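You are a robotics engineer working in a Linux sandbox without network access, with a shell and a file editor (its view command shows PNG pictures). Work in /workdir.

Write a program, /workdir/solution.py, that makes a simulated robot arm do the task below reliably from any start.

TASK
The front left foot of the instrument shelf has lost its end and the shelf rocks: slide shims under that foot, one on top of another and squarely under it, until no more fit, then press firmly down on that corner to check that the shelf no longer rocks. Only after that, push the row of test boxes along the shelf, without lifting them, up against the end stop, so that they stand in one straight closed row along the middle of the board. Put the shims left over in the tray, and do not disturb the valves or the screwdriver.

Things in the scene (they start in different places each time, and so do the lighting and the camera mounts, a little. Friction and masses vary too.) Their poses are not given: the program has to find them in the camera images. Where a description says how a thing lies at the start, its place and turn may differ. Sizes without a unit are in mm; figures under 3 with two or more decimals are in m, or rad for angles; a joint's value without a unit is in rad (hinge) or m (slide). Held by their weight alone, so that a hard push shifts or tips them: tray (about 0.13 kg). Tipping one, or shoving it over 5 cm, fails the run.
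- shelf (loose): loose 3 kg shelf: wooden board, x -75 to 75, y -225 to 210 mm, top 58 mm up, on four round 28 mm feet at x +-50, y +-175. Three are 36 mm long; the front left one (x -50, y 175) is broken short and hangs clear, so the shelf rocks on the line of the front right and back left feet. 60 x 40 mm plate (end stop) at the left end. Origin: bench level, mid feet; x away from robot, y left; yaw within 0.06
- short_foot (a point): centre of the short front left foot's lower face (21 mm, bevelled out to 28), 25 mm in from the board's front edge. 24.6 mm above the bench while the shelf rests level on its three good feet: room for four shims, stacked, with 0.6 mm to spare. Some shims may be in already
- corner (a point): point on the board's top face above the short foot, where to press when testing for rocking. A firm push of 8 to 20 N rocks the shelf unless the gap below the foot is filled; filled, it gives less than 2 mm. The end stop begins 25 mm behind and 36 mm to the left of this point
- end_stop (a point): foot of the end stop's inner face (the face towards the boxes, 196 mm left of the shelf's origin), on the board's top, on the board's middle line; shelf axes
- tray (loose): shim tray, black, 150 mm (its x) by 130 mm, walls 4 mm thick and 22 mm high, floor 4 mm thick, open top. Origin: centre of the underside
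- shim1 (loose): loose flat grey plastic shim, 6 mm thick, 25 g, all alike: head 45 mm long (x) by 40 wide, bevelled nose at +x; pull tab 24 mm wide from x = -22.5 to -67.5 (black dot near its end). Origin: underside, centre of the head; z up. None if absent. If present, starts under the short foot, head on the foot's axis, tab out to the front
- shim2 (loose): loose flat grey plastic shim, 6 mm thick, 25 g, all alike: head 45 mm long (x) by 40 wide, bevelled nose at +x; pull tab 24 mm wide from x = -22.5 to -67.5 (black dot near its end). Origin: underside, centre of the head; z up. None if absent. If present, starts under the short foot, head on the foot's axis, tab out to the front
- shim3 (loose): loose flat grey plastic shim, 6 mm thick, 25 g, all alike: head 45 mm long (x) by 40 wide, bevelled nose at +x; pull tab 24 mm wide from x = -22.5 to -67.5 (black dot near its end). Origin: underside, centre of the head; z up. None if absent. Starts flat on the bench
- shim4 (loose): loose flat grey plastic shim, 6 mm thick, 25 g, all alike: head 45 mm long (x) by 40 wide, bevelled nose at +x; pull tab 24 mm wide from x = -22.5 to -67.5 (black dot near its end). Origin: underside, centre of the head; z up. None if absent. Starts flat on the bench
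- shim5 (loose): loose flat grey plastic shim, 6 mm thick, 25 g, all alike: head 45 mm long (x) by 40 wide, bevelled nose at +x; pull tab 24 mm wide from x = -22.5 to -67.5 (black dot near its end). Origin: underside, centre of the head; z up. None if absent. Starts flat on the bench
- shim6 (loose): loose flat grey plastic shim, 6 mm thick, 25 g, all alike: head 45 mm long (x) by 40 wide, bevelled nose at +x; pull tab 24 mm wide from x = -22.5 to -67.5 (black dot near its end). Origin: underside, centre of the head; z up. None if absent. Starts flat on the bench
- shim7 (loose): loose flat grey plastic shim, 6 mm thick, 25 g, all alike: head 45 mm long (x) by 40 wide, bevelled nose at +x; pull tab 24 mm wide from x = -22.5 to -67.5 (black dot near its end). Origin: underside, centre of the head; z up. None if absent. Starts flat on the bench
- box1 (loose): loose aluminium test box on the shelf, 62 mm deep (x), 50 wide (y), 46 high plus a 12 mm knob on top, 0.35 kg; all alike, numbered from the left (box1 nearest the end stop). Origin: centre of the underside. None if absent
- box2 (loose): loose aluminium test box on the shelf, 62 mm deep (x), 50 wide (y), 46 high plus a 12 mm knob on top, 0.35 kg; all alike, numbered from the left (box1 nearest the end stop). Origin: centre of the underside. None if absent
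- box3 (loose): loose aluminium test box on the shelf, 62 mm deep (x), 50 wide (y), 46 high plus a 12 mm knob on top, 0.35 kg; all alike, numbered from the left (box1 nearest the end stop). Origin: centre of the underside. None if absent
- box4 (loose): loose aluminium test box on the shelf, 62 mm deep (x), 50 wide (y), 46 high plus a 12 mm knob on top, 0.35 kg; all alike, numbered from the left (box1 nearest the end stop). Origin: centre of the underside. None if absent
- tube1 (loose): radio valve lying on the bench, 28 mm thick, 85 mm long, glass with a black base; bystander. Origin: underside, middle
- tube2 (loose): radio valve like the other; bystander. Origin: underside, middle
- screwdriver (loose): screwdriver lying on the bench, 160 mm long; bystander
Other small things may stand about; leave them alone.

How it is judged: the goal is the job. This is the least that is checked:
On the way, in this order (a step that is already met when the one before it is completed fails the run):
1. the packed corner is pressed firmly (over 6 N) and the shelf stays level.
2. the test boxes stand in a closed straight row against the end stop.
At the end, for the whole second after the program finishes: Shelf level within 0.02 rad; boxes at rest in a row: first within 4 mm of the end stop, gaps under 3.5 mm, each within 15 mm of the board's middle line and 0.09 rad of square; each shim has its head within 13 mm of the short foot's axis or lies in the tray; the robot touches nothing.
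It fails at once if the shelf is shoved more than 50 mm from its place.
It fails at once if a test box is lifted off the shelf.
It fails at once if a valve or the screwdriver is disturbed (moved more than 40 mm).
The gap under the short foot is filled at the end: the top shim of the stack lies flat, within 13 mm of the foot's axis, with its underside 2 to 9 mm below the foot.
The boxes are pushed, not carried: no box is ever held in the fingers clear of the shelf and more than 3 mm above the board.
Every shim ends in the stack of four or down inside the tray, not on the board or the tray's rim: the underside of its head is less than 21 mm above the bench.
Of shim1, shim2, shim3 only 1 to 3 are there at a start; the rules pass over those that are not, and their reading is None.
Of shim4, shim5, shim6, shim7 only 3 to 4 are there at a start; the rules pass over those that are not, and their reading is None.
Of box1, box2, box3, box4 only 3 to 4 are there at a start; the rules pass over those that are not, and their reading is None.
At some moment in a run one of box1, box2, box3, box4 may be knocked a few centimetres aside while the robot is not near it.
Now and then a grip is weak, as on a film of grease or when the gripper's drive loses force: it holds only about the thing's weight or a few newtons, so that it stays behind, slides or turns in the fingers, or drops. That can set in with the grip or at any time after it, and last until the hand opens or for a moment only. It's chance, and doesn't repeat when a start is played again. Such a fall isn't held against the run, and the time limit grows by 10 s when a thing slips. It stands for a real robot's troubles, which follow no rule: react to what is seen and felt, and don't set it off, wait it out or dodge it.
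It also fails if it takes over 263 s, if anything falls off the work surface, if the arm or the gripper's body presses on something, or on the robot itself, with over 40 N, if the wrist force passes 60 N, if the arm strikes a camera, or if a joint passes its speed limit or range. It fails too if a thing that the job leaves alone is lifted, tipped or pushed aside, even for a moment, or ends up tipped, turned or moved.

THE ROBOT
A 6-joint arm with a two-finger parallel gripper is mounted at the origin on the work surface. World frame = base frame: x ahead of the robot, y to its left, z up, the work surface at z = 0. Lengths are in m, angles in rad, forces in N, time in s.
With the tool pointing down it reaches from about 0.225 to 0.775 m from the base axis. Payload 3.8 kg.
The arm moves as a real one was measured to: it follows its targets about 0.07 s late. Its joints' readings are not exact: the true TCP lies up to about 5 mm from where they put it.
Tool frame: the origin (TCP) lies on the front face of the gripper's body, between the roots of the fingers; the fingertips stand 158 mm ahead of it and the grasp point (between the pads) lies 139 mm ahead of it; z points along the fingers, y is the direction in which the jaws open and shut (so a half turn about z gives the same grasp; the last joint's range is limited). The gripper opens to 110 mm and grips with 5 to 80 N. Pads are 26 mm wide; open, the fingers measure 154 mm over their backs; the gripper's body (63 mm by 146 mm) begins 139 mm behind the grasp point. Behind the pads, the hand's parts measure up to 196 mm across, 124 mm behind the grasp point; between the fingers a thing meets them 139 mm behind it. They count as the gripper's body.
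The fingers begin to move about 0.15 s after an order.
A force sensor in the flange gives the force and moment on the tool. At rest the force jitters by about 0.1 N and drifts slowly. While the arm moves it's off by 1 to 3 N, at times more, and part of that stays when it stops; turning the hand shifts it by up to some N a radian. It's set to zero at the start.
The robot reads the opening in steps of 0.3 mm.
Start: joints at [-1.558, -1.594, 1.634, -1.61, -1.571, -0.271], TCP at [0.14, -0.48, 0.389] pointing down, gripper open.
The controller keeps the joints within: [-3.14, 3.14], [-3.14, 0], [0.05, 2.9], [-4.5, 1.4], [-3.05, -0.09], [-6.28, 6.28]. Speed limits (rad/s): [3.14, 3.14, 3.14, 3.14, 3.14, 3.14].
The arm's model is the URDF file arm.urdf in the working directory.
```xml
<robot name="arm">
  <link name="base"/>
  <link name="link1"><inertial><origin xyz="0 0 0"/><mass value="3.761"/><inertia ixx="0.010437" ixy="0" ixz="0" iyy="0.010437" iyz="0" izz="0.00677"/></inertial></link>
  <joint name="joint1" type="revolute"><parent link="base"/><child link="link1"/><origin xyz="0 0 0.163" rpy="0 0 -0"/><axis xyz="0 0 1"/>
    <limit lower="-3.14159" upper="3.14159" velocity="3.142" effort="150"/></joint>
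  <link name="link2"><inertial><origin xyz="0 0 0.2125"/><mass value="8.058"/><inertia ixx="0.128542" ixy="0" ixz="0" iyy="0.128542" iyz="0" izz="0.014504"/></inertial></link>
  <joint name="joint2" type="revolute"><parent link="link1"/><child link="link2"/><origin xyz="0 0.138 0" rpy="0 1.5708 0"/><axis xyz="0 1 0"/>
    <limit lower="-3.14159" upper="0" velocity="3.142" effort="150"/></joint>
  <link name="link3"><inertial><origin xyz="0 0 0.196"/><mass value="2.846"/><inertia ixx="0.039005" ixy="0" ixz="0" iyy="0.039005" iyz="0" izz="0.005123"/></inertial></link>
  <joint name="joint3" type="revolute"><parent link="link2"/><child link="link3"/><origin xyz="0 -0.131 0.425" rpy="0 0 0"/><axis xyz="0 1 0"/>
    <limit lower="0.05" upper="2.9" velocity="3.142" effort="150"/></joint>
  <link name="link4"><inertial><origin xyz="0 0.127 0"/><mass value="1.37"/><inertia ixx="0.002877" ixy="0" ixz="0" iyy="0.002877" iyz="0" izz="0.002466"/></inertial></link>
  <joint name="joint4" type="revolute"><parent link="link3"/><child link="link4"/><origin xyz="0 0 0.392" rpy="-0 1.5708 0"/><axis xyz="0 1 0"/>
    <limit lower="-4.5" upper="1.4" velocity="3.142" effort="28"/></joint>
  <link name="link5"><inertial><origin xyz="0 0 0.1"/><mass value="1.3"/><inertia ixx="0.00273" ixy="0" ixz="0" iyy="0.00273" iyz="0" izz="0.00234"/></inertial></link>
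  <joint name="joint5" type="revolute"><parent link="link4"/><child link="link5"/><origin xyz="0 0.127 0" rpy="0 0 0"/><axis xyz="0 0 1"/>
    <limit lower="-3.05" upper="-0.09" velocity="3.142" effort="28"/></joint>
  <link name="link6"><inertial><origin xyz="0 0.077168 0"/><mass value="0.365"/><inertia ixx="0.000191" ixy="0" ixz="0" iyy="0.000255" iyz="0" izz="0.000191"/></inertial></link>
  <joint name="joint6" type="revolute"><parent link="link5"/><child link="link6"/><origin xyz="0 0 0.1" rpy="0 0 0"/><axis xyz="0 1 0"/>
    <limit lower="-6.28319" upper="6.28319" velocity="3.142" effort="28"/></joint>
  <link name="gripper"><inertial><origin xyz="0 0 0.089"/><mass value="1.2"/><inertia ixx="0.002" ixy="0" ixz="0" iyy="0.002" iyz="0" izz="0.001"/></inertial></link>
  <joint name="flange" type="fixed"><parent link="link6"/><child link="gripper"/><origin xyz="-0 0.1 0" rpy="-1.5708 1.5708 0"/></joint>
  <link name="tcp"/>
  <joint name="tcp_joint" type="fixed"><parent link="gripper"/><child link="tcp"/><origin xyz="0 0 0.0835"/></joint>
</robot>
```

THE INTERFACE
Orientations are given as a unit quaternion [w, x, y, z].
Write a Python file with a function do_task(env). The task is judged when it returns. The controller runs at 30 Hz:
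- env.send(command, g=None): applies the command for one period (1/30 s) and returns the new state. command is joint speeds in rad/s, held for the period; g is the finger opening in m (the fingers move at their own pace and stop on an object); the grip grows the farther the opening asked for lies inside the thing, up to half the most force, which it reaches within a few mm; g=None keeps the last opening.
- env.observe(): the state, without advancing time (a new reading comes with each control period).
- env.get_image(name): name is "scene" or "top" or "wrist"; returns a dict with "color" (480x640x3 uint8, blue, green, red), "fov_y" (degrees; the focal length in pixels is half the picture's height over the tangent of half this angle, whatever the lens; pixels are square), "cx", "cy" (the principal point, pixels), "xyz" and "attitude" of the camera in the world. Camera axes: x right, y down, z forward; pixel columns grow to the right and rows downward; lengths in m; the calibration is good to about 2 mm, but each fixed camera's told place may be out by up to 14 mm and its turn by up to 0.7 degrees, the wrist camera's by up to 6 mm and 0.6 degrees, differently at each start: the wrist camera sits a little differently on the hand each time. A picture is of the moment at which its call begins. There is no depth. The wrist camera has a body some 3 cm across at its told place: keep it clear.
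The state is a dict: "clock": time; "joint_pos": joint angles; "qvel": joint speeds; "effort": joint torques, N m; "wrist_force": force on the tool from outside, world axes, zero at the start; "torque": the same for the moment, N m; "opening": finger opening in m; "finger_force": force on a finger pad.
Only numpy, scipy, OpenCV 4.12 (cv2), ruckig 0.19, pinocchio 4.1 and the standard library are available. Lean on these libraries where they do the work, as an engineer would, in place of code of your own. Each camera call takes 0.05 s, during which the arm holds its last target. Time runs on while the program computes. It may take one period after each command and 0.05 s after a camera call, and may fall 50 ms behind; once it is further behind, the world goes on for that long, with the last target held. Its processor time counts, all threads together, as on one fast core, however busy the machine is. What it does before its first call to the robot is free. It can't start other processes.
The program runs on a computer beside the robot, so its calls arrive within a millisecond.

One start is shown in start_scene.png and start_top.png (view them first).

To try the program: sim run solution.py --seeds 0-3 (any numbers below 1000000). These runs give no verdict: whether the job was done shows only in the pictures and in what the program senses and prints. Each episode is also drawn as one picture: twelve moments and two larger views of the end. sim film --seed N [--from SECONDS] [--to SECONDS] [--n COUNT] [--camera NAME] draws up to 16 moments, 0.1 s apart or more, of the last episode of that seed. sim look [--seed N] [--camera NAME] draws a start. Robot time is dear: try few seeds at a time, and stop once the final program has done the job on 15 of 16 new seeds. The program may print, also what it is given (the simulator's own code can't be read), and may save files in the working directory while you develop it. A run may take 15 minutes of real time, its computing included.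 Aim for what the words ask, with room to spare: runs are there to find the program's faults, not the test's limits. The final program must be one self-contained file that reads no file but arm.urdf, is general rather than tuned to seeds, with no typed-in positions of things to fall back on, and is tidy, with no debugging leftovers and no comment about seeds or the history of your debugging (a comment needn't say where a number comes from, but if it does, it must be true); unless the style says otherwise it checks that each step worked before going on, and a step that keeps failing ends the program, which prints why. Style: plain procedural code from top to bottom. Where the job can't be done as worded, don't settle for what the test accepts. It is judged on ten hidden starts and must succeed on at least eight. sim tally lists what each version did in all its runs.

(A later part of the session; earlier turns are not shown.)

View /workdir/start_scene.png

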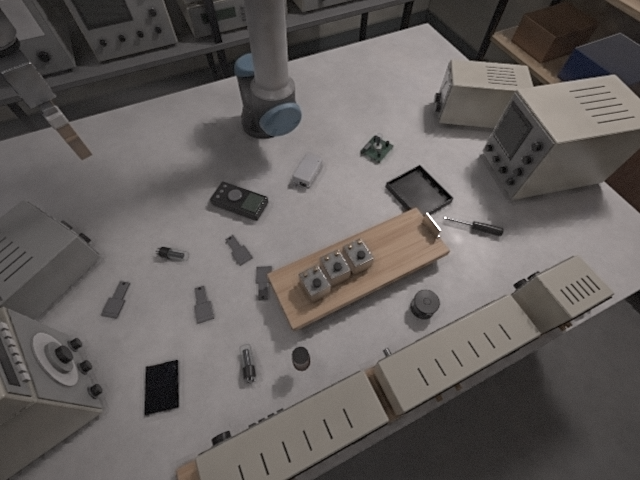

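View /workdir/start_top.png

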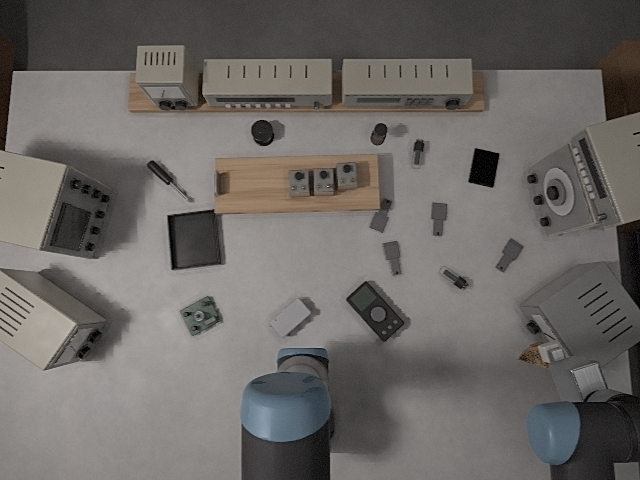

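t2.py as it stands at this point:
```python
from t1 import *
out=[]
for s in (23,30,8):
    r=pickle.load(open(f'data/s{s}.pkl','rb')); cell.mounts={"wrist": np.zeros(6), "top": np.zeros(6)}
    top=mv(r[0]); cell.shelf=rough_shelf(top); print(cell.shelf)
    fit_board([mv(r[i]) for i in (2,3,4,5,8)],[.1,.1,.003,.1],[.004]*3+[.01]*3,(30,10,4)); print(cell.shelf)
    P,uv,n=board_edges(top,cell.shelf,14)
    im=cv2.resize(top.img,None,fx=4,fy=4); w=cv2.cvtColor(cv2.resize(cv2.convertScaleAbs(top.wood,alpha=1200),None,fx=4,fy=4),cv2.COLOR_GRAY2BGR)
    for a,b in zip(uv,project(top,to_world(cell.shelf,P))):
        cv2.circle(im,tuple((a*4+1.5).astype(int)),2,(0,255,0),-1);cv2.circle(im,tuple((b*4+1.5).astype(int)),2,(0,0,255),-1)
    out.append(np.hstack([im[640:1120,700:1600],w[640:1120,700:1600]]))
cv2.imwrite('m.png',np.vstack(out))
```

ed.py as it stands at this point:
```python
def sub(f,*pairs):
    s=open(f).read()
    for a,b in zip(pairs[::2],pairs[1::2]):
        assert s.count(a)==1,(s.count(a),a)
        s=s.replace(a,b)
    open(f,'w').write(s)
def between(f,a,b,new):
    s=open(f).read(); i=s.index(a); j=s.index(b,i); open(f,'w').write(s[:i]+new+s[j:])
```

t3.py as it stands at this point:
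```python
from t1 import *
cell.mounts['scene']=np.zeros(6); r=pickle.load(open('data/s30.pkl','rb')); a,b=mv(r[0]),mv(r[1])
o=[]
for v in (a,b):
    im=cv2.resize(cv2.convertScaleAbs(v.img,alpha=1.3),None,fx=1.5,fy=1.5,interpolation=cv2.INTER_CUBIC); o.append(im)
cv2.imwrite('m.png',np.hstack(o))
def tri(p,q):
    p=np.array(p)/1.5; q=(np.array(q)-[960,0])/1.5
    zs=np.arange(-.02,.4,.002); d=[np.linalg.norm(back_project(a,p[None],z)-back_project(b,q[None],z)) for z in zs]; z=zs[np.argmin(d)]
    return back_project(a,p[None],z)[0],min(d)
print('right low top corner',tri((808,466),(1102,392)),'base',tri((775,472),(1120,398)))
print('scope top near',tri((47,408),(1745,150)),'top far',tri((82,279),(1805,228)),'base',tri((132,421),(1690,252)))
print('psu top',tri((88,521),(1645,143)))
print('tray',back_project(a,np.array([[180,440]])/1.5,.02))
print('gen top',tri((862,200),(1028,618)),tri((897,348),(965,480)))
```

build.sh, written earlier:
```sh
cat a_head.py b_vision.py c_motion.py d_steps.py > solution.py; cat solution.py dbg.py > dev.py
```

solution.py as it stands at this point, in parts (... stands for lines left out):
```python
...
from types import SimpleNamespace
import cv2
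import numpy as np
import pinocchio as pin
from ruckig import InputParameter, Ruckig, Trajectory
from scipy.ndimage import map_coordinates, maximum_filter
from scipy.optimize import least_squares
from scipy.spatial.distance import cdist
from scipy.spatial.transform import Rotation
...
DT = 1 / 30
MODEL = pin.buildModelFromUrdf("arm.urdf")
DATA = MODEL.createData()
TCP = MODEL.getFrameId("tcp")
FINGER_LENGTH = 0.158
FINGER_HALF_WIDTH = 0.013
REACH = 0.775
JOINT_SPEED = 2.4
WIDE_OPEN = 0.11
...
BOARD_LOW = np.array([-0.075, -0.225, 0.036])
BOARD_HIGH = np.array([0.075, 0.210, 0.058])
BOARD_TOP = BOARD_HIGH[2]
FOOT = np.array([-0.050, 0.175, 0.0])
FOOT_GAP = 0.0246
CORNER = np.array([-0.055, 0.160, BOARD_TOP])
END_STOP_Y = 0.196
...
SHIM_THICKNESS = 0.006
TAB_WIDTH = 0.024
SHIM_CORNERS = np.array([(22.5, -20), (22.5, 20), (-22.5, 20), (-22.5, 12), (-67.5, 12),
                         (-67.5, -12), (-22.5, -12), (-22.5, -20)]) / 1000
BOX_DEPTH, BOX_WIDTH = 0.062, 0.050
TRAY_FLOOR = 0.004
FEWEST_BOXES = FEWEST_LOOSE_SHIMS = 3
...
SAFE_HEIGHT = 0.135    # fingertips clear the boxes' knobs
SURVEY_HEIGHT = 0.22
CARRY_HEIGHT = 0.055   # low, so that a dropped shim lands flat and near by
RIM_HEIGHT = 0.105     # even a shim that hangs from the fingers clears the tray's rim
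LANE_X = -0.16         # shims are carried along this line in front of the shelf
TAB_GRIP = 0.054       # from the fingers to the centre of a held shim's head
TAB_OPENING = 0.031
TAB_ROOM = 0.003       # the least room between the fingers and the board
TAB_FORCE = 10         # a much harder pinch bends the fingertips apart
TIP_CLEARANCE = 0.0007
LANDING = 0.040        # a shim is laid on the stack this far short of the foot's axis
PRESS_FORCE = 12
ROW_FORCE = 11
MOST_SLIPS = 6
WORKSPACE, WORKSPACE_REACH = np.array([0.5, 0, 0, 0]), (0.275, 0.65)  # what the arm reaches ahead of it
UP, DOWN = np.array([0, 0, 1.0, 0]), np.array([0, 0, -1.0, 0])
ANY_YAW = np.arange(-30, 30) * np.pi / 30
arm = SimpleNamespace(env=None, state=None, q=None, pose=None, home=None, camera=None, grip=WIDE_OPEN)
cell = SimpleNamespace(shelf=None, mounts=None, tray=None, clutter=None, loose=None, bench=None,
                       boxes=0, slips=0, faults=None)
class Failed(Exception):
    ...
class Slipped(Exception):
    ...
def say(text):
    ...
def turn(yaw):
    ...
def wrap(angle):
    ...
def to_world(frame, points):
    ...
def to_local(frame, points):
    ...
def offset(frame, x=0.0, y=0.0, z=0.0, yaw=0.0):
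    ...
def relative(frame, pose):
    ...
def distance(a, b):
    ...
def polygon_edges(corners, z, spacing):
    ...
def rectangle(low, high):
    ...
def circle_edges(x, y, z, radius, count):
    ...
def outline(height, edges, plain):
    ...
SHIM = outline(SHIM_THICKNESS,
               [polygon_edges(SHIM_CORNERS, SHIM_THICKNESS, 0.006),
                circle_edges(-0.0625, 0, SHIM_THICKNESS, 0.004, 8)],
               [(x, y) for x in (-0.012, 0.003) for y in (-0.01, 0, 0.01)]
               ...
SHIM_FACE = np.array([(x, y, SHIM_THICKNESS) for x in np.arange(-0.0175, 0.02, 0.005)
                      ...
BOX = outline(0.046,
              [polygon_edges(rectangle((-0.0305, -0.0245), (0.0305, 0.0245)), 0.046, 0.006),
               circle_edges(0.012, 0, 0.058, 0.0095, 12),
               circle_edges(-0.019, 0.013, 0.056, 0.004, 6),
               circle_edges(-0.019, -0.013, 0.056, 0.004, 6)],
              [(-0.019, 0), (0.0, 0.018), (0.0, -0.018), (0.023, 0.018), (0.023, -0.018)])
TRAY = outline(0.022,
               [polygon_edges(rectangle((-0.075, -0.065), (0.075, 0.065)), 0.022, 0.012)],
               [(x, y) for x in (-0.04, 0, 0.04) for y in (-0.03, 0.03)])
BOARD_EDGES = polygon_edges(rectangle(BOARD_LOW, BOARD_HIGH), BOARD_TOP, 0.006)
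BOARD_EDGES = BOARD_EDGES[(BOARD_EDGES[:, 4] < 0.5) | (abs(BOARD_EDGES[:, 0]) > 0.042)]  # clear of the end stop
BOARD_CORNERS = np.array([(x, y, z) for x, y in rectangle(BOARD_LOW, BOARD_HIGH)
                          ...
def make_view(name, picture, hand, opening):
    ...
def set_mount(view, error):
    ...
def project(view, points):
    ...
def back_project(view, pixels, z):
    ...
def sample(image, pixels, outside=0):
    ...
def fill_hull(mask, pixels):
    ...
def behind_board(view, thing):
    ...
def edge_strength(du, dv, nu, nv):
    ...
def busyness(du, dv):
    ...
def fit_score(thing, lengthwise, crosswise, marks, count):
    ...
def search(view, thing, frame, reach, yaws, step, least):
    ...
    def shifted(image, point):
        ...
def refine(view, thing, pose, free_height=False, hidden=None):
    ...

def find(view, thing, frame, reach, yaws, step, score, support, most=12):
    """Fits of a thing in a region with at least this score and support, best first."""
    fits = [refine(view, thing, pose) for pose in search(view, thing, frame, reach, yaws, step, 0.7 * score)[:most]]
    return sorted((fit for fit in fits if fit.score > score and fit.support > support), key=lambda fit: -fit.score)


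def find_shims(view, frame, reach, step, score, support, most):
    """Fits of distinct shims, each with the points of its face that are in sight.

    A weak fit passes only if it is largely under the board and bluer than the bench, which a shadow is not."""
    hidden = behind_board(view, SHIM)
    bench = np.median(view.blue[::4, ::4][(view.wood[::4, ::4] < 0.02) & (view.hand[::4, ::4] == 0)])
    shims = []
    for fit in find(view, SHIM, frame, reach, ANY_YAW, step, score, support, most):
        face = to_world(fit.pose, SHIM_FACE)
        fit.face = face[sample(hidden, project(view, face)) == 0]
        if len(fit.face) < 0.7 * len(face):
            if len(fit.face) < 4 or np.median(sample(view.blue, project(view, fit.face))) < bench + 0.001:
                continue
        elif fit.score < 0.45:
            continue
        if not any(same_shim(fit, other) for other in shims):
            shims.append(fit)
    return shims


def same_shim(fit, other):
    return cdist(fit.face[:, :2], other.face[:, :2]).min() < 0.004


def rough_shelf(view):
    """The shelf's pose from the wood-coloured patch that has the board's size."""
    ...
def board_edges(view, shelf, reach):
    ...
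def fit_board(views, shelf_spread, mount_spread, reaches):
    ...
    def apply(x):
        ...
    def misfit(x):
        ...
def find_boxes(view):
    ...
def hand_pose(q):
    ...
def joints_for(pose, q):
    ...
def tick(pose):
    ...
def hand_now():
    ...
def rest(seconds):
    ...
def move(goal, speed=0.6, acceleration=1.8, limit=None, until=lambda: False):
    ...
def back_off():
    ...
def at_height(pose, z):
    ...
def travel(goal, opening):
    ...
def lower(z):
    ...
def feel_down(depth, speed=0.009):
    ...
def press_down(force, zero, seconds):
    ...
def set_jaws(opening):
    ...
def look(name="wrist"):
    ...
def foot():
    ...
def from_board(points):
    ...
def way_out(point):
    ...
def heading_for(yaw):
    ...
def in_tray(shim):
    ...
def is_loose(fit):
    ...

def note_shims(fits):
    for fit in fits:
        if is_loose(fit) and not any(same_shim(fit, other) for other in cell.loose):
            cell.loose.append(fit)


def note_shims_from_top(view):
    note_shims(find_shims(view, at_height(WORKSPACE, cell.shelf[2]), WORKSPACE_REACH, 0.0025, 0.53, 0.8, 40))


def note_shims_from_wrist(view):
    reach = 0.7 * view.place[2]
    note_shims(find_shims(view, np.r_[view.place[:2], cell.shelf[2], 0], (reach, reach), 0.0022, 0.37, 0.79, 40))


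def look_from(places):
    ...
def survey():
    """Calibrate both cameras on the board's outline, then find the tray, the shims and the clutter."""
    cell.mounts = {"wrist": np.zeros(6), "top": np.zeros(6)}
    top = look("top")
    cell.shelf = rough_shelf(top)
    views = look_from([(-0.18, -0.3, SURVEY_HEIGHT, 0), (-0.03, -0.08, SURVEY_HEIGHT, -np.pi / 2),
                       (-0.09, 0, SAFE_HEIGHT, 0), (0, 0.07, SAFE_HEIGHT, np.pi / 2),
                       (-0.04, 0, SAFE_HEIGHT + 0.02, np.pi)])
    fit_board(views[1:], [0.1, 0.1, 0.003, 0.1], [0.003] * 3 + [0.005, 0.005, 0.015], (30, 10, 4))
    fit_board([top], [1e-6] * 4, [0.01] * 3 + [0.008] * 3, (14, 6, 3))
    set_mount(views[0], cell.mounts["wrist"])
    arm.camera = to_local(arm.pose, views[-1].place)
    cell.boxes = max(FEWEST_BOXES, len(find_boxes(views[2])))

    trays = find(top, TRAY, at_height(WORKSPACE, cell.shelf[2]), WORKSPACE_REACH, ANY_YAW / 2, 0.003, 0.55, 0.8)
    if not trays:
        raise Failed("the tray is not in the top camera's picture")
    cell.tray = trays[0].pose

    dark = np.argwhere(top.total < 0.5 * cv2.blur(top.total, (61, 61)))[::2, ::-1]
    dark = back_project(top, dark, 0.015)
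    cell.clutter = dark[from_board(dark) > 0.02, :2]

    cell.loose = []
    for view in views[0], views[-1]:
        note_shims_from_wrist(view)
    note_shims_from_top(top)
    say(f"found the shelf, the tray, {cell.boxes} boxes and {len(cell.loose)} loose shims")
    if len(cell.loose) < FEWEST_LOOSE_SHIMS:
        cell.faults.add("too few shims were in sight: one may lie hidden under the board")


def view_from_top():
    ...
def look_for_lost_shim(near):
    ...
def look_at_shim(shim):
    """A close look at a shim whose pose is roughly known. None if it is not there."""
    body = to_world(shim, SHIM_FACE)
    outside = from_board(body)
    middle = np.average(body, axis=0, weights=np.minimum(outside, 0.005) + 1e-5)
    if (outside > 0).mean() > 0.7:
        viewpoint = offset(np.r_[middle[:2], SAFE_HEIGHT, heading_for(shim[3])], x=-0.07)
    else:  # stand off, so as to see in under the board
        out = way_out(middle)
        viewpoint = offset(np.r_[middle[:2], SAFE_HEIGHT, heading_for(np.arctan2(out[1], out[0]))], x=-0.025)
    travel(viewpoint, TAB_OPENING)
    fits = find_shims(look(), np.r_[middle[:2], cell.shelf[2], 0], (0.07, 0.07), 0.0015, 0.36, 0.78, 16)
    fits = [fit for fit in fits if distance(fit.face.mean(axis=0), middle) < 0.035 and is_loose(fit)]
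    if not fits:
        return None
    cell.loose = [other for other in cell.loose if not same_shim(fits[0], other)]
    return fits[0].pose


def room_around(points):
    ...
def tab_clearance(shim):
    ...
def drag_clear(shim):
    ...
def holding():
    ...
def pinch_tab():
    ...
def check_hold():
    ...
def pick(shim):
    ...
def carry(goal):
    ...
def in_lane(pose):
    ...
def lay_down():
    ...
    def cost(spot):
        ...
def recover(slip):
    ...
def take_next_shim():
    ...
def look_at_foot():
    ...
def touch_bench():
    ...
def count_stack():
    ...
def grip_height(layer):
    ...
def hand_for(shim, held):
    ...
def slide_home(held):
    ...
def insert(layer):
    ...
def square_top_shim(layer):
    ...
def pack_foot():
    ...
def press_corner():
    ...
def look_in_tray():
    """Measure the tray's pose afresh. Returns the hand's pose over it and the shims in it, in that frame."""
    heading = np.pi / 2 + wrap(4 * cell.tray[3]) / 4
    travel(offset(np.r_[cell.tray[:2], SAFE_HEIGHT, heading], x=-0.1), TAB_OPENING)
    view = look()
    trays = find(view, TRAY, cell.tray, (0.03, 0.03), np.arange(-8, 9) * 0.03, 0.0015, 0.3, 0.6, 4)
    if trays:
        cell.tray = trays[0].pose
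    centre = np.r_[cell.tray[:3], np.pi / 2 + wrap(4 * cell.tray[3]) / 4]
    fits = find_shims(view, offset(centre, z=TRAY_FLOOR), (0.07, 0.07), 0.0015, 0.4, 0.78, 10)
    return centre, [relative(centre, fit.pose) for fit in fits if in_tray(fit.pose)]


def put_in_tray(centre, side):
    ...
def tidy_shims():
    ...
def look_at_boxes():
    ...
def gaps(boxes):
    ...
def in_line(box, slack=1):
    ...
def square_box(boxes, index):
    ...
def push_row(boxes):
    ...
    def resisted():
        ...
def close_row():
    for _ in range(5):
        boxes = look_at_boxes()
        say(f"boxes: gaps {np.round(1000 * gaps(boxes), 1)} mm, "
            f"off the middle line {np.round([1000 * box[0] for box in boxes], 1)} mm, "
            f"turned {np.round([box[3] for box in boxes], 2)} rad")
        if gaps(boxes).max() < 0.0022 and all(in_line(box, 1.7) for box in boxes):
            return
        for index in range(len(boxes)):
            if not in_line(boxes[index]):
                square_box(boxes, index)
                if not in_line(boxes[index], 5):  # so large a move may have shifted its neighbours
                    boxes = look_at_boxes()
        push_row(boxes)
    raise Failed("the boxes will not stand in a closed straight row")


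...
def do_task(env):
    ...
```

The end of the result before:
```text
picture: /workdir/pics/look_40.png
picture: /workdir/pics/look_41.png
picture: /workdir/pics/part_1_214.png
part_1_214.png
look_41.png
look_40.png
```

```bash
cd /workdir && cat dbg.py off.py build.sh
```

View /workdir/pics/part_1_214.png

```text

import pickle
REC=SimpleNamespace(log=[],pics=[],says=[])
_tick=tick
def tick(pose):
    _tick(pose); s=arm.state
    REC.log.append(np.r_[s['clock'],pose,hand_pose(s['joint_pos'])[:3],s['wrist_force'],s['opening'],s['finger_force'],arm.grip,s['torque']])
_mk=make_view
def make_view(name,picture,hand,opening):
    REC.pics.append(dict(name=name,picture=dict(picture),hand=hand,opening=opening,t=arm.state['clock'],shelf=None if cell.shelf is None else cell.shelf.copy(),mounts=dict(cell.mounts or {})))
    return _mk(name,picture,hand,opening)
_do=do_task
def do_task(env):
    try: _do(env)
    finally:
        key='%d_%d'%tuple(REC.pics[0]['picture']['xyz'][:2]*1e4)
        print('rec',key); pickle.dump(vars(REC),open(f'data/rec_{key}.pkl','wb'))
import pickle,sys,time
exec(open('solution.py').read())
np.set_printoptions(precision=4,suppress=True,linewidth=160)
def load(k): return pickle.load(open(f'data/rec_{k}.pkl','rb'))
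def view_of(p):
    if p['shelf'] is not None: cell.shelf=p['shelf'].copy()
    cell.mounts=dict(p['mounts']); v=make_view(p['name'],p['picture'],p['hand'],p['opening']); v.img=p['picture']['color'].copy(); return v
def at(R,t): return view_of(min(R['pics'],key=lambda p:abs(p['t']-t)))
def calib(R):
    vs=[view_of(p) for p in R['pics'][:6]]; cell.shelf=rough_shelf(vs[0])
    fit_board(vs[1:], [0.1, 0.1, 0.003, 0.1], [0.004] * 3 + [0.01] * 3, (30, 10, 4)); fit_board([vs[0]], [1e-6] * 4, [0.01] * 3 + [0.008] * 3, (14, 6, 3)); return vs
def show(f): print([('%.2f/%.2f/%.1f'%(x.score,x.support,x.seen),x.pose.round(3).tolist()) for x in f])
def draw(v,th,fits):
    for f in fits:
        for p in project(v,to_world(f.pose,th.points)): cv2.circle(v.img,tuple(np.round(p*16).astype(int)),8,(0,255,0),-1,cv2.LINE_AA,4)
        cv2.putText(v.img,'%.0f/%.0f'%(f.score*100,f.support*100),tuple(project(v,f.pose[:3]).astype(int)+[12,0]),0,.45,(0,0,255),1)
cat a_head.py b_vision.py c_motion.py d_steps.py > solution.py; cat solution.py dbg.py > dev.py
```

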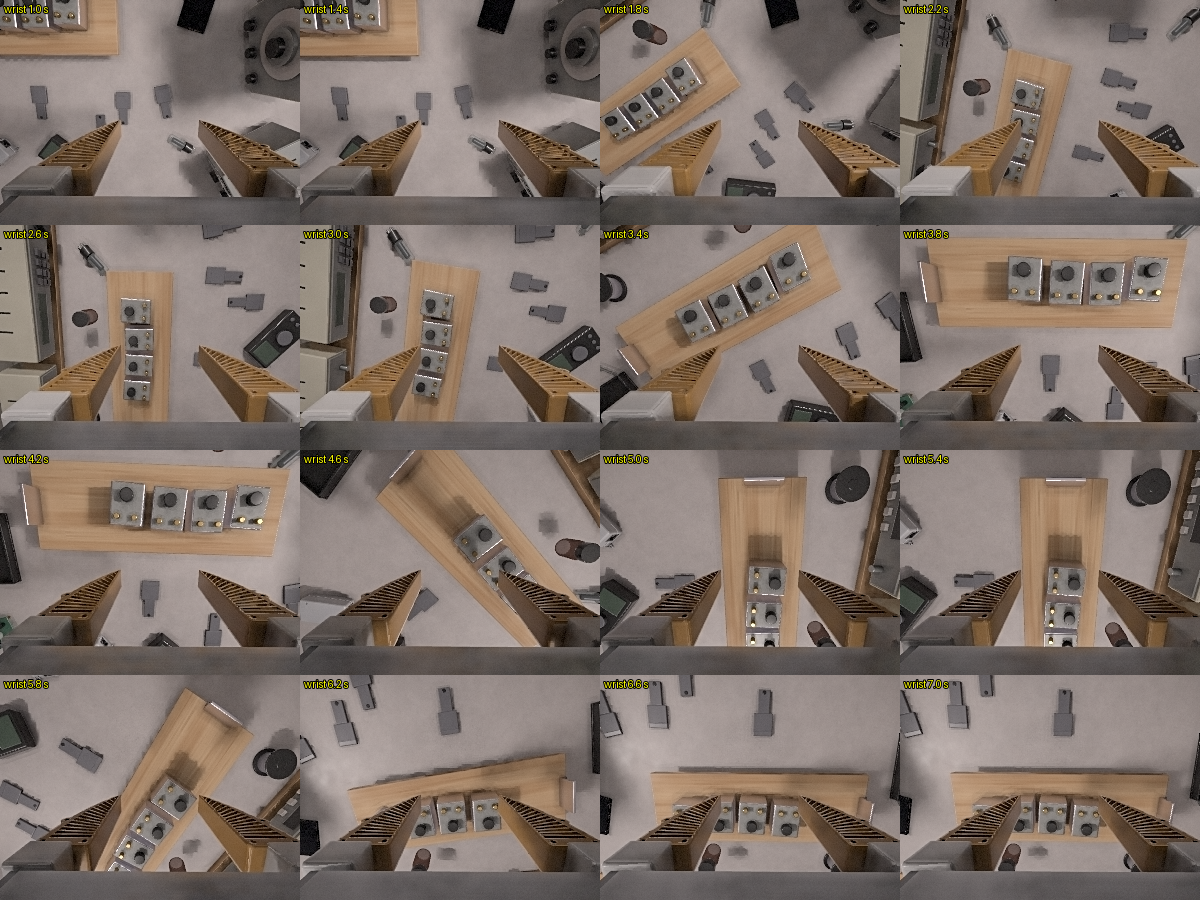

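```bash
cd /workdir && cat dev.py > sv.py && cat >> sv.py <<'E'

def pack_foot():
    for f in cell.loose: print(f.pose.round(3), round(f.score,2), round(f.support,2))
    raise Failed("survey only")
E
sim run sv.py --seeds 214 2>&1 | cut -c1-200
```

```text
seed 214: ran (9.61 s, 1.64 s of it while the program computed)
  peaks (forces smoothed over 0.04 s; joint_speed as a share of its limit): {'wrist_N': 2.88, 'joint_speed': 0.76}
  printed:
    [  6.6 s] found the shelf, the tray, 4 boxes and 3 loose shims
    [ 0.445 -0.088 -0.003  0.013] 0.65 0.98
    [ 0.442 -0.316 -0.003  0.021] 0.62 0.89
    [ 3.290e-01 -2.550e-01 -3.000e-03 -3.096e+00] 0.63 0.93
    [  6.6 s] stopped: survey only
    rec 3087_-554
seed 214 drawn, picture: /workdir/pics/film_44_214.png
1 run
```

```bash
cd /workdir && cat > t1.py <<'E'
from off import *
R=load('3087_-554')
vs=[view_of(p) for p in R['pics'][:6]]; cell.shelf=rough_shelf(vs[0])
fit_board(vs[2:], [0.1, 0.1, 0.003, 0.1], [0.003] * 3 + [0.005, 0.005, 0.015], (30, 10, 4))
fit_board([vs[0]], [1e-6] * 4, [0.01] * 3 + [0.008] * 3, (14, 6, 3)); set_mount(vs[1],cell.mounts['wrist'])
print(cell.shelf)
out=[]
for v,frame,reach,step in ((vs[1],None,None,0.0022),(vs[0],at_height(WORKSPACE, cell.shelf[2]), WORKSPACE_REACH, 0.0025)):
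    if frame is None: frame=np.r_[v.place[:2], cell.shelf[2], 0]; reach=(0.7*v.place[2],)*2
    c=search(v,SHIM,frame,reach,ANY_YAW,step,0.25); print(len(c))
    fits=[refine(v,SHIM,p) for p in c[:120]]
    for i,f in enumerate(fits):
        if i<8 or distance(f.pose,(0.46,-0.42))<0.05: print(i,c[i].round(3),f.pose.round(3),round(f.score,2),round(f.support,2))
    draw(v,SHIM,[f for f in fits if f.score>.4]); out.append(v.img)
a=cv2.resize(R['pics'][1]['picture']['color'][150:290,200:420],None,fx=2.9,fy=2.9,interpolation=cv2.INTER_CUBIC)
b=cv2.resize(R['pics'][0]['picture']['color'][220:330,340:512],None,fx=3.7,fy=3.7,interpolation=cv2.INTER_CUBIC)
cv2.imwrite('m.png',np.vstack([np.hstack(out),np.hstack([cv2.resize(a,(640,406)),cv2.resize(b,(640,406))])]))
E
python3 t1.py
```

View /workdir/m.png

```text
[ 0.6171 -0.0828 -0.003   0.0506]
177
0 [ 0.447 -0.087 -0.003  0.   ] [ 0.445 -0.088 -0.003  0.013] 0.65 0.98
1 [ 0.443 -0.316 -0.003  0.   ] [ 0.442 -0.316 -0.003  0.021] 0.62 0.89
2 [ 0.467 -0.423 -0.003  0.209] [ 0.466 -0.423 -0.003  0.262] 0.51 0.79
3 [ 0.572 -0.643 -0.003  0.209] [ 0.571 -0.643 -0.003  0.197] 0.34 0.73
4 [ 0.592 -0.637 -0.003 -2.827] [ 0.592 -0.64  -0.003 -2.971] 0.32 0.73
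5 [ 0.535 -0.663 -0.003 -2.723] [ 0.532 -0.662 -0.003 -2.711] 0.23 0.59
6 [ 0.594 -0.694 -0.003 -1.361] [ 0.593 -0.697 -0.003 -1.26 ] 0.26 0.59
7 [ 0.638 -0.63  -0.003  0.209] [ 0.636 -0.629 -0.003  0.173] 0.25 0.66
28 [ 0.421 -0.423 -0.003 -2.932] [ 0.42  -0.426 -0.003 -2.89 ] 0.26 0.48
54 [ 0.425 -0.437 -0.003 -2.618] [ 0.429 -0.44  -0.003 -2.522] 0.21 0.38
90 [ 0.416 -0.401 -0.003 -2.932] [ 0.415 -0.404 -0.003 -2.911] 0.21 0.34
348
0 [ 0.445 -0.088 -0.003  0.   ] [ 0.444 -0.088 -0.003  0.023] 0.62 0.93
1 [ 0.44  -0.315 -0.003  0.   ] [ 0.44  -0.314 -0.003  0.023] 0.61 0.93
2 [ 0.33  -0.252 -0.003 -3.142] [ 0.329 -0.255 -0.003 -3.096] 0.63 0.93
3 [ 0.465 -0.425 -0.003  0.209] [ 0.465 -0.426 -0.003  0.233] 0.49 0.88
4 [ 0.67   0.308 -0.003 -2.618] [ 0.67   0.307 -0.003 -2.643] 0.4 0.75
5 [ 0.705  0.335 -0.003  0.838] [ 0.701  0.334 -0.003  0.887] 0.38 0.75
6 [ 0.54   0.62  -0.003 -1.99 ] [ 0.536  0.619 -0.003 -2.068] 0.39 0.59
7 [ 0.7   -0.305 -0.003  2.827] [ 0.697 -0.313 -0.003  2.949] 0.36 0.86
36 [ 0.42  -0.43  -0.003 -2.932] [ 0.418 -0.432 -0.003 -2.861] 0.33 0.68
```

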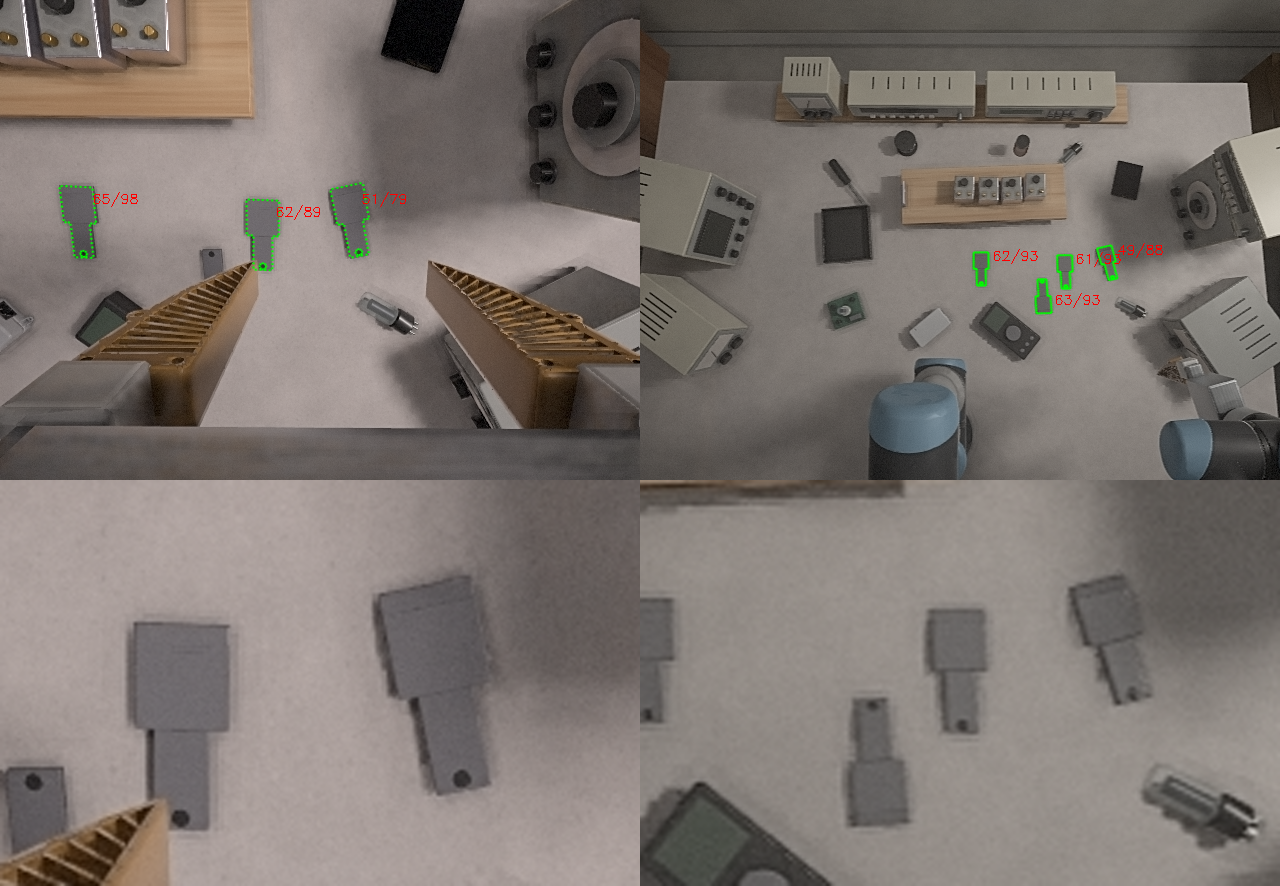

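```bash
cd /workdir && cat > t2.py <<'E'
from off import *
import glob
rows=[]
for fn in sorted(glob.glob('data/rec_*.pkl')):
    k=fn[9:-4]; R=load(k)
    try:
        vs=[view_of(p) for p in R['pics'][:6]]; cell.mounts={"wrist": np.zeros(6), "top": np.zeros(6)}; cell.shelf=rough_shelf(vs[0])
        fit_board(vs[2:], [0.1, 0.1, 0.003, 0.1], [0.003] * 3 + [0.005, 0.005, 0.015], (30, 10, 4))
        fit_board([vs[0]], [1e-6] * 4, [0.01] * 3 + [0.008] * 3, (14, 6, 3)); set_mount(vs[1],cell.mounts['wrist'])
    except Exception as e: print(k,e); continue
    cell.tray=find(vs[0], TRAY, at_height(WORKSPACE, cell.shelf[2]), WORKSPACE_REACH, ANY_YAW / 2, 0.003, 0.55, 0.8)[0].pose
    for name,v in (('top',vs[0]),('w0',vs[1]),('w4',vs[5])):
        if name=='top': frame,reach,step=at_height(WORKSPACE, cell.shelf[2]), WORKSPACE_REACH, 0.0025
        else: frame,reach,step=np.r_[v.place[:2], cell.shelf[2], 0],(0.7*v.place[2],)*2,0.0022
        hidden=behind_board(v,SHIM); got=[]
        bench = np.median(v.blue[::4, ::4][(v.wood[::4, ::4] < 0.02) & (v.hand[::4, ::4] == 0)])
        for f in find(v,SHIM,frame,reach,ANY_YAW,step,0.33,0.62,40):
            face=to_world(f.pose,SHIM_FACE); f.face=face[sample(hidden,project(v,face))==0]
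            if len(f.face)<4 or not is_loose(f) or any(same_shim(f,o) for o in got): continue
            got.append(f)
            px=project(v,f.face); b=np.log(sample(v.total,px,1))
            dot=np.log(sample(v.total,project(v,to_world(f.pose,[(-0.0625,0,0.006)])),1))[0]
            c=project(v,to_world(f.pose,[-0.02,0,0])).astype(int); r=int(0.065*v.focal/v.place[2])
            img=cv2.copyMakeBorder(v.img,200,200,200,200,0); c=np.clip(c,-100,[700,560])+200
            crop=cv2.resize(img[c[1]-r:c[1]+r,c[0]-r:c[0]+r],(100,100))
            rows.append(dict(k=k,name=name,pose=f.pose,score=f.score,support=f.support,seen=len(f.face)/len(face),blue=np.median(sample(v.blue,px))-bench,
               even=np.subtract(*np.percentile(b,[85,15])),dot=np.median(b)-dot,crop=crop,wood=np.median(sample(v.wood,px))))
pickle.dump(rows,open('cands.pkl','wb'))
rows=[r for r in rows if r['seen']>=0.7]
rows.sort(key=lambda r:-(r['score']+r['support']))
print(len(rows)); 
rows=[r for r in rows if r['score']+r['support']<1.5][:168]
tiles=[]
for r in rows:
    t=np.zeros((135,125,3),np.uint8); t[:100,:100]=r['crop']
    cv2.putText(t,'%s %.0f/%.0f'%(r['name'],100*r['score'],100*r['support']),(0,112),0,.42,(0,255,255),1)
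    cv2.putText(t,'b%.0f e%.0f d%.0f'%(1000*r['blue'],100*r['even'],100*r['dot']),(0,128),0,.42,(255,255,255),1); tiles.append(t)
while len(tiles)%14: tiles.append(tiles[0]*0)
cv2.imwrite('m.png',np.vstack([np.hstack(tiles[i:i+14]) for i in range(0,len(tiles),14)]))
E
python3 t2.py
```

View /workdir/m.png

```text
211
```

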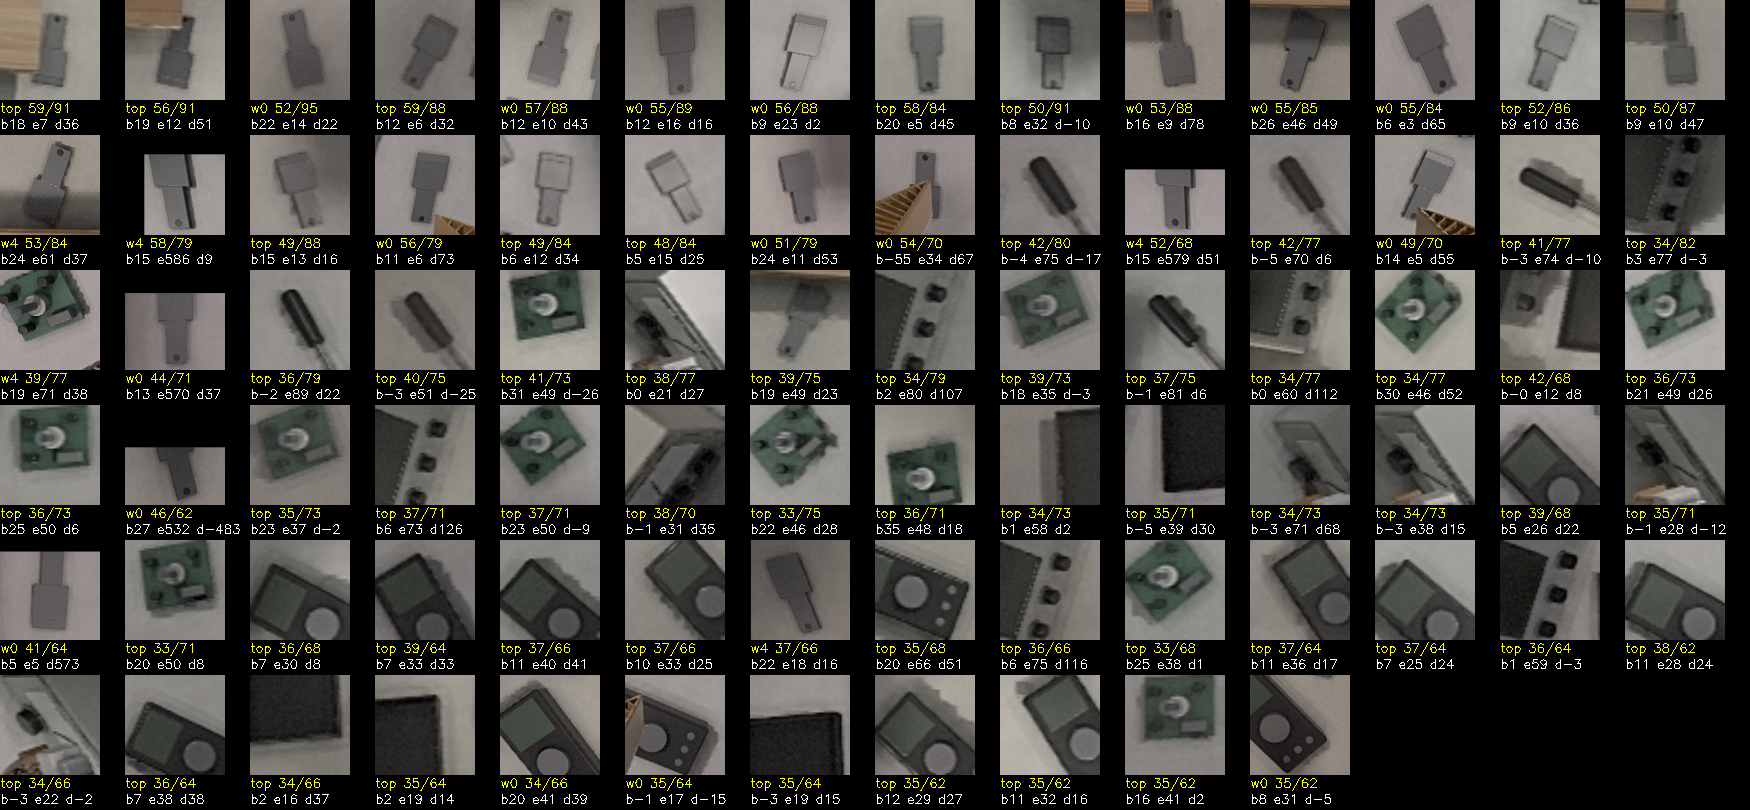

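```bash
cd /workdir && cp solution.py v12.py && cat > e1.py <<'E'
from ed import *
s=open('b_vision.py').read()
a=s.index('def find_shims('); b=s.index('def same_shim(')
new='''def find_shims(view, frame, reach, step, most):
    """Fits of distinct shims, each with the points of its face that are in sight.

    A weak or partial outline counts only if the face is bluer than the bench, which a shadow is not."""
    hidden = behind_board(view, SHIM)
    bench = np.median(view.blue[::4, ::4][(view.wood[::4, ::4] < 0.02) & (view.hand[::4, ::4] == 0)])
    shims = []
    for fit in find(view, SHIM, frame, reach, ANY_YAW, step, 0.36, 0.66, most):
        face = to_world(fit.pose, SHIM_FACE)
        fit.face = face[sample(hidden, project(view, face)) == 0]
        if len(fit.face) < 4:
            continue
        pixels = project(view, fit.face)
        bluer = np.median(sample(view.blue, pixels)) - bench
        if len(fit.face) < 0.7 * len(face):  # largely under the board
            real = bluer > 0.001 and fit.support > 0.78 and (view.name == "wrist" or fit.score > 0.53)
        else:
            darker, lighter = np.percentile(sample(view.total, pixels), [15, 85])
            real = fit.score > 0.45 or (bluer > 0.004 and lighter < 1.22 * darker)
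        if real and not any(same_shim(fit, other) for other in shims):
            shims.append(fit)
    return shims


'''
open('b_vision.py','w').write(s[:a]+new+s[b:])
sub('d_steps.py','WORKSPACE_REACH, 0.0025, 0.53, 0.8, 40)','WORKSPACE_REACH, 0.0025, 40)',
 '(reach, reach), 0.0022, 0.37, 0.79, 40)','(reach, reach), 0.0022, 40)',
 '(0.07, 0.07), 0.0015, 0.36, 0.78, 16)','(0.07, 0.07), 0.0015, 16)',
 '(0.07, 0.07), 0.0015, 0.4, 0.78, 10)','(0.07, 0.07), 0.0015, 10)',
 '''        say(f"boxes: gaps {np.round(1000 * gaps(boxes), 1)} mm, "
            f"off the middle line {np.round([1000 * box[0] for box in boxes], 1)} mm, "
            f"turned {np.round([box[3] for box in boxes], 2)} rad")
''','''        across, _, _, yaws = abs(np.array(boxes)).max(axis=0)
        say(f"{len(boxes)} boxes: gaps up to {1000 * gaps(boxes).max():.1f} mm, "
            f"up to {1000 * across:.1f} mm off the middle line and {yaws:.2f} rad off square")
'''.replace('yaws','yaw'))
E
python3 e1.py && sh build.sh && cat > t3.py <<'E'
from off import *
import glob
OLD={}; exec(open('v12.py').read(),OLD); OLD['cell']=cell
tiles=[]
def tile(v,f,label):
    c=project(v,to_world(f.pose,[-0.02,0,0])).astype(int); r=int(0.065*v.focal/v.place[2])
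    im=v.img.copy()
    for p in project(v,to_world(f.pose,SHIM.points)): cv2.circle(im,tuple(np.round(p).astype(int)),0,(0,255,0),-1)
    img=cv2.copyMakeBorder(im,300,300,300,300,0); c=np.clip(c,-100,[700,560])+300
    t=np.zeros((135,125,3),np.uint8); t[:100,:100]=cv2.resize(img[c[1]-r:c[1]+r,c[0]-r:c[0]+r],(100,100),interpolation=cv2.INTER_AREA)
    cv2.putText(t,'%s %.0f/%.0f'%(v.name,100*f.score,100*f.support),(0,112),0,.42,(0,255,255),1); cv2.putText(t,label,(0,128),0,.42,(255,255,255),1); tiles.append(t)
for fn in sorted(glob.glob('data/rec_*.pkl')):
    k=fn[9:-4]; R=load(k)
    vs=[view_of(p) for p in R['pics'][:6]]; cell.mounts={"wrist": np.zeros(6), "top": np.zeros(6)}; cell.shelf=rough_shelf(vs[0])
    fit_board(vs[2:], [0.1, 0.1, 0.003, 0.1], [0.003] * 3 + [0.005, 0.005, 0.015], (30, 10, 4))
    fit_board([vs[0]], [1e-6] * 4, [0.01] * 3 + [0.008] * 3, (14, 6, 3)); set_mount(vs[1],cell.mounts['wrist'])
    tr=find(vs[0], TRAY, at_height(WORKSPACE, cell.shelf[2]), WORKSPACE_REACH, ANY_YAW / 2, 0.003, 0.3, 0.5); cell.tray=tr[0].pose
    other=[t for t in tr if distance(t.pose,cell.tray)>0.05][:1]
    cell.loose=[]; note_shims_from_wrist(vs[1]); note_shims_from_wrist(vs[5]); note_shims_from_top(vs[0]); new=cell.loose
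    cell.loose=[]; OLD['note_shims_from_wrist'](vs[1]); OLD['note_shims_from_wrist'](vs[5]); OLD['note_shims_from_top'](vs[0])
    print(k,'old',len(cell.loose),'new',len(new),'tray',[(round(float(t.score),2),round(float(t.support),2)) for t in tr[:1]+other])
    views=[vs[0],vs[1],vs[5]]
    for p in R['pics'][6:]:
        if p['name']=='top' or (p['hand'][2]>0.125 and p['opening']>0.028): views.append(p)
    for v in views:
        if isinstance(v,dict): v=view_of(v)
        if v.name=='top': a=(at_height(WORKSPACE, cell.shelf[2]), WORKSPACE_REACH, 0.0025); o=(0.53,0.8)
        else: a=(np.r_[v.place[:2], cell.shelf[2], 0],(0.7*v.place[2],)*2,0.0022); o=(0.37,0.79)
        N=[f for f in find_shims(v,*a,40) if is_loose(f)]; O=[f for f in OLD['find_shims'](v,*a,*o,40) if is_loose(f)]
        for f in N:
            if not any(distance(f.pose,g.pose)<0.005 for g in O): tile(v,f,'new '+k[:4])
        for f in O:
            if not any(distance(f.pose,g.pose)<0.005 for g in N): tile(v,f,'LOST '+k[:4])
print(len(tiles))
while len(tiles)%14: tiles.append(tiles[0]*0)
cv2.imwrite('m.png',np.vstack([np.hstack(tiles[i:i+14]) for i in range(0,len(tiles),14)]))
E
python3 t3.py
```

View /workdir/m.png

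```text
2870_-343 old 5 new 5 tray [(0.84, 0.98), (0.5, 0.85)]
2937_-452 old 5 new 5 tray [(0.86, 0.98), (0.47, 0.85)]
2961_-597 old 5 new 5 tray [(0.86, 0.98), (0.44, 0.85)]
2995_-591 old 4 new 4 tray [(0.83, 0.98), (0.53, 0.85)]
3006_-262 old 4 new 4 tray [(0.84, 0.98), (0.46, 0.7)]
3011_-250 old 4 new 4 tray [(0.84, 0.98), (0.51, 0.87)]
3018_-437 old 4 new 4 tray [(0.85, 0.98), (0.54, 0.81)]
3036_-544 old 5 new 5 tray [(0.82, 0.98), (0.52, 0.85)]
3054_-211 old 4 new 4 tray [(0.8, 0.96), (0.5, 0.83)]
3065_-293 old 4 new 5 tray [(0.82, 0.98), (0.47, 0.83)]
3087_-554 old 3 new 4 tray [(0.82, 0.98), (0.51, 0.81)]
3092_-414 old 4 new 4 tray [(0.86, 0.98), (0.54, 0.89)]
3185_-671 old 4 new 4 tray [(0.77, 0.98), (0.53, 0.81)]
3186_-385 old 5 new 5 tray [(0.81, 0.98), (0.51, 0.81)]
3224_-393 old 5 new 5 tray [(0.84, 0.98), (0.49, 0.87)]
3227_-200 old 4 new 4 tray [(0.81, 0.98), (0.53, 0.87)]
51
```

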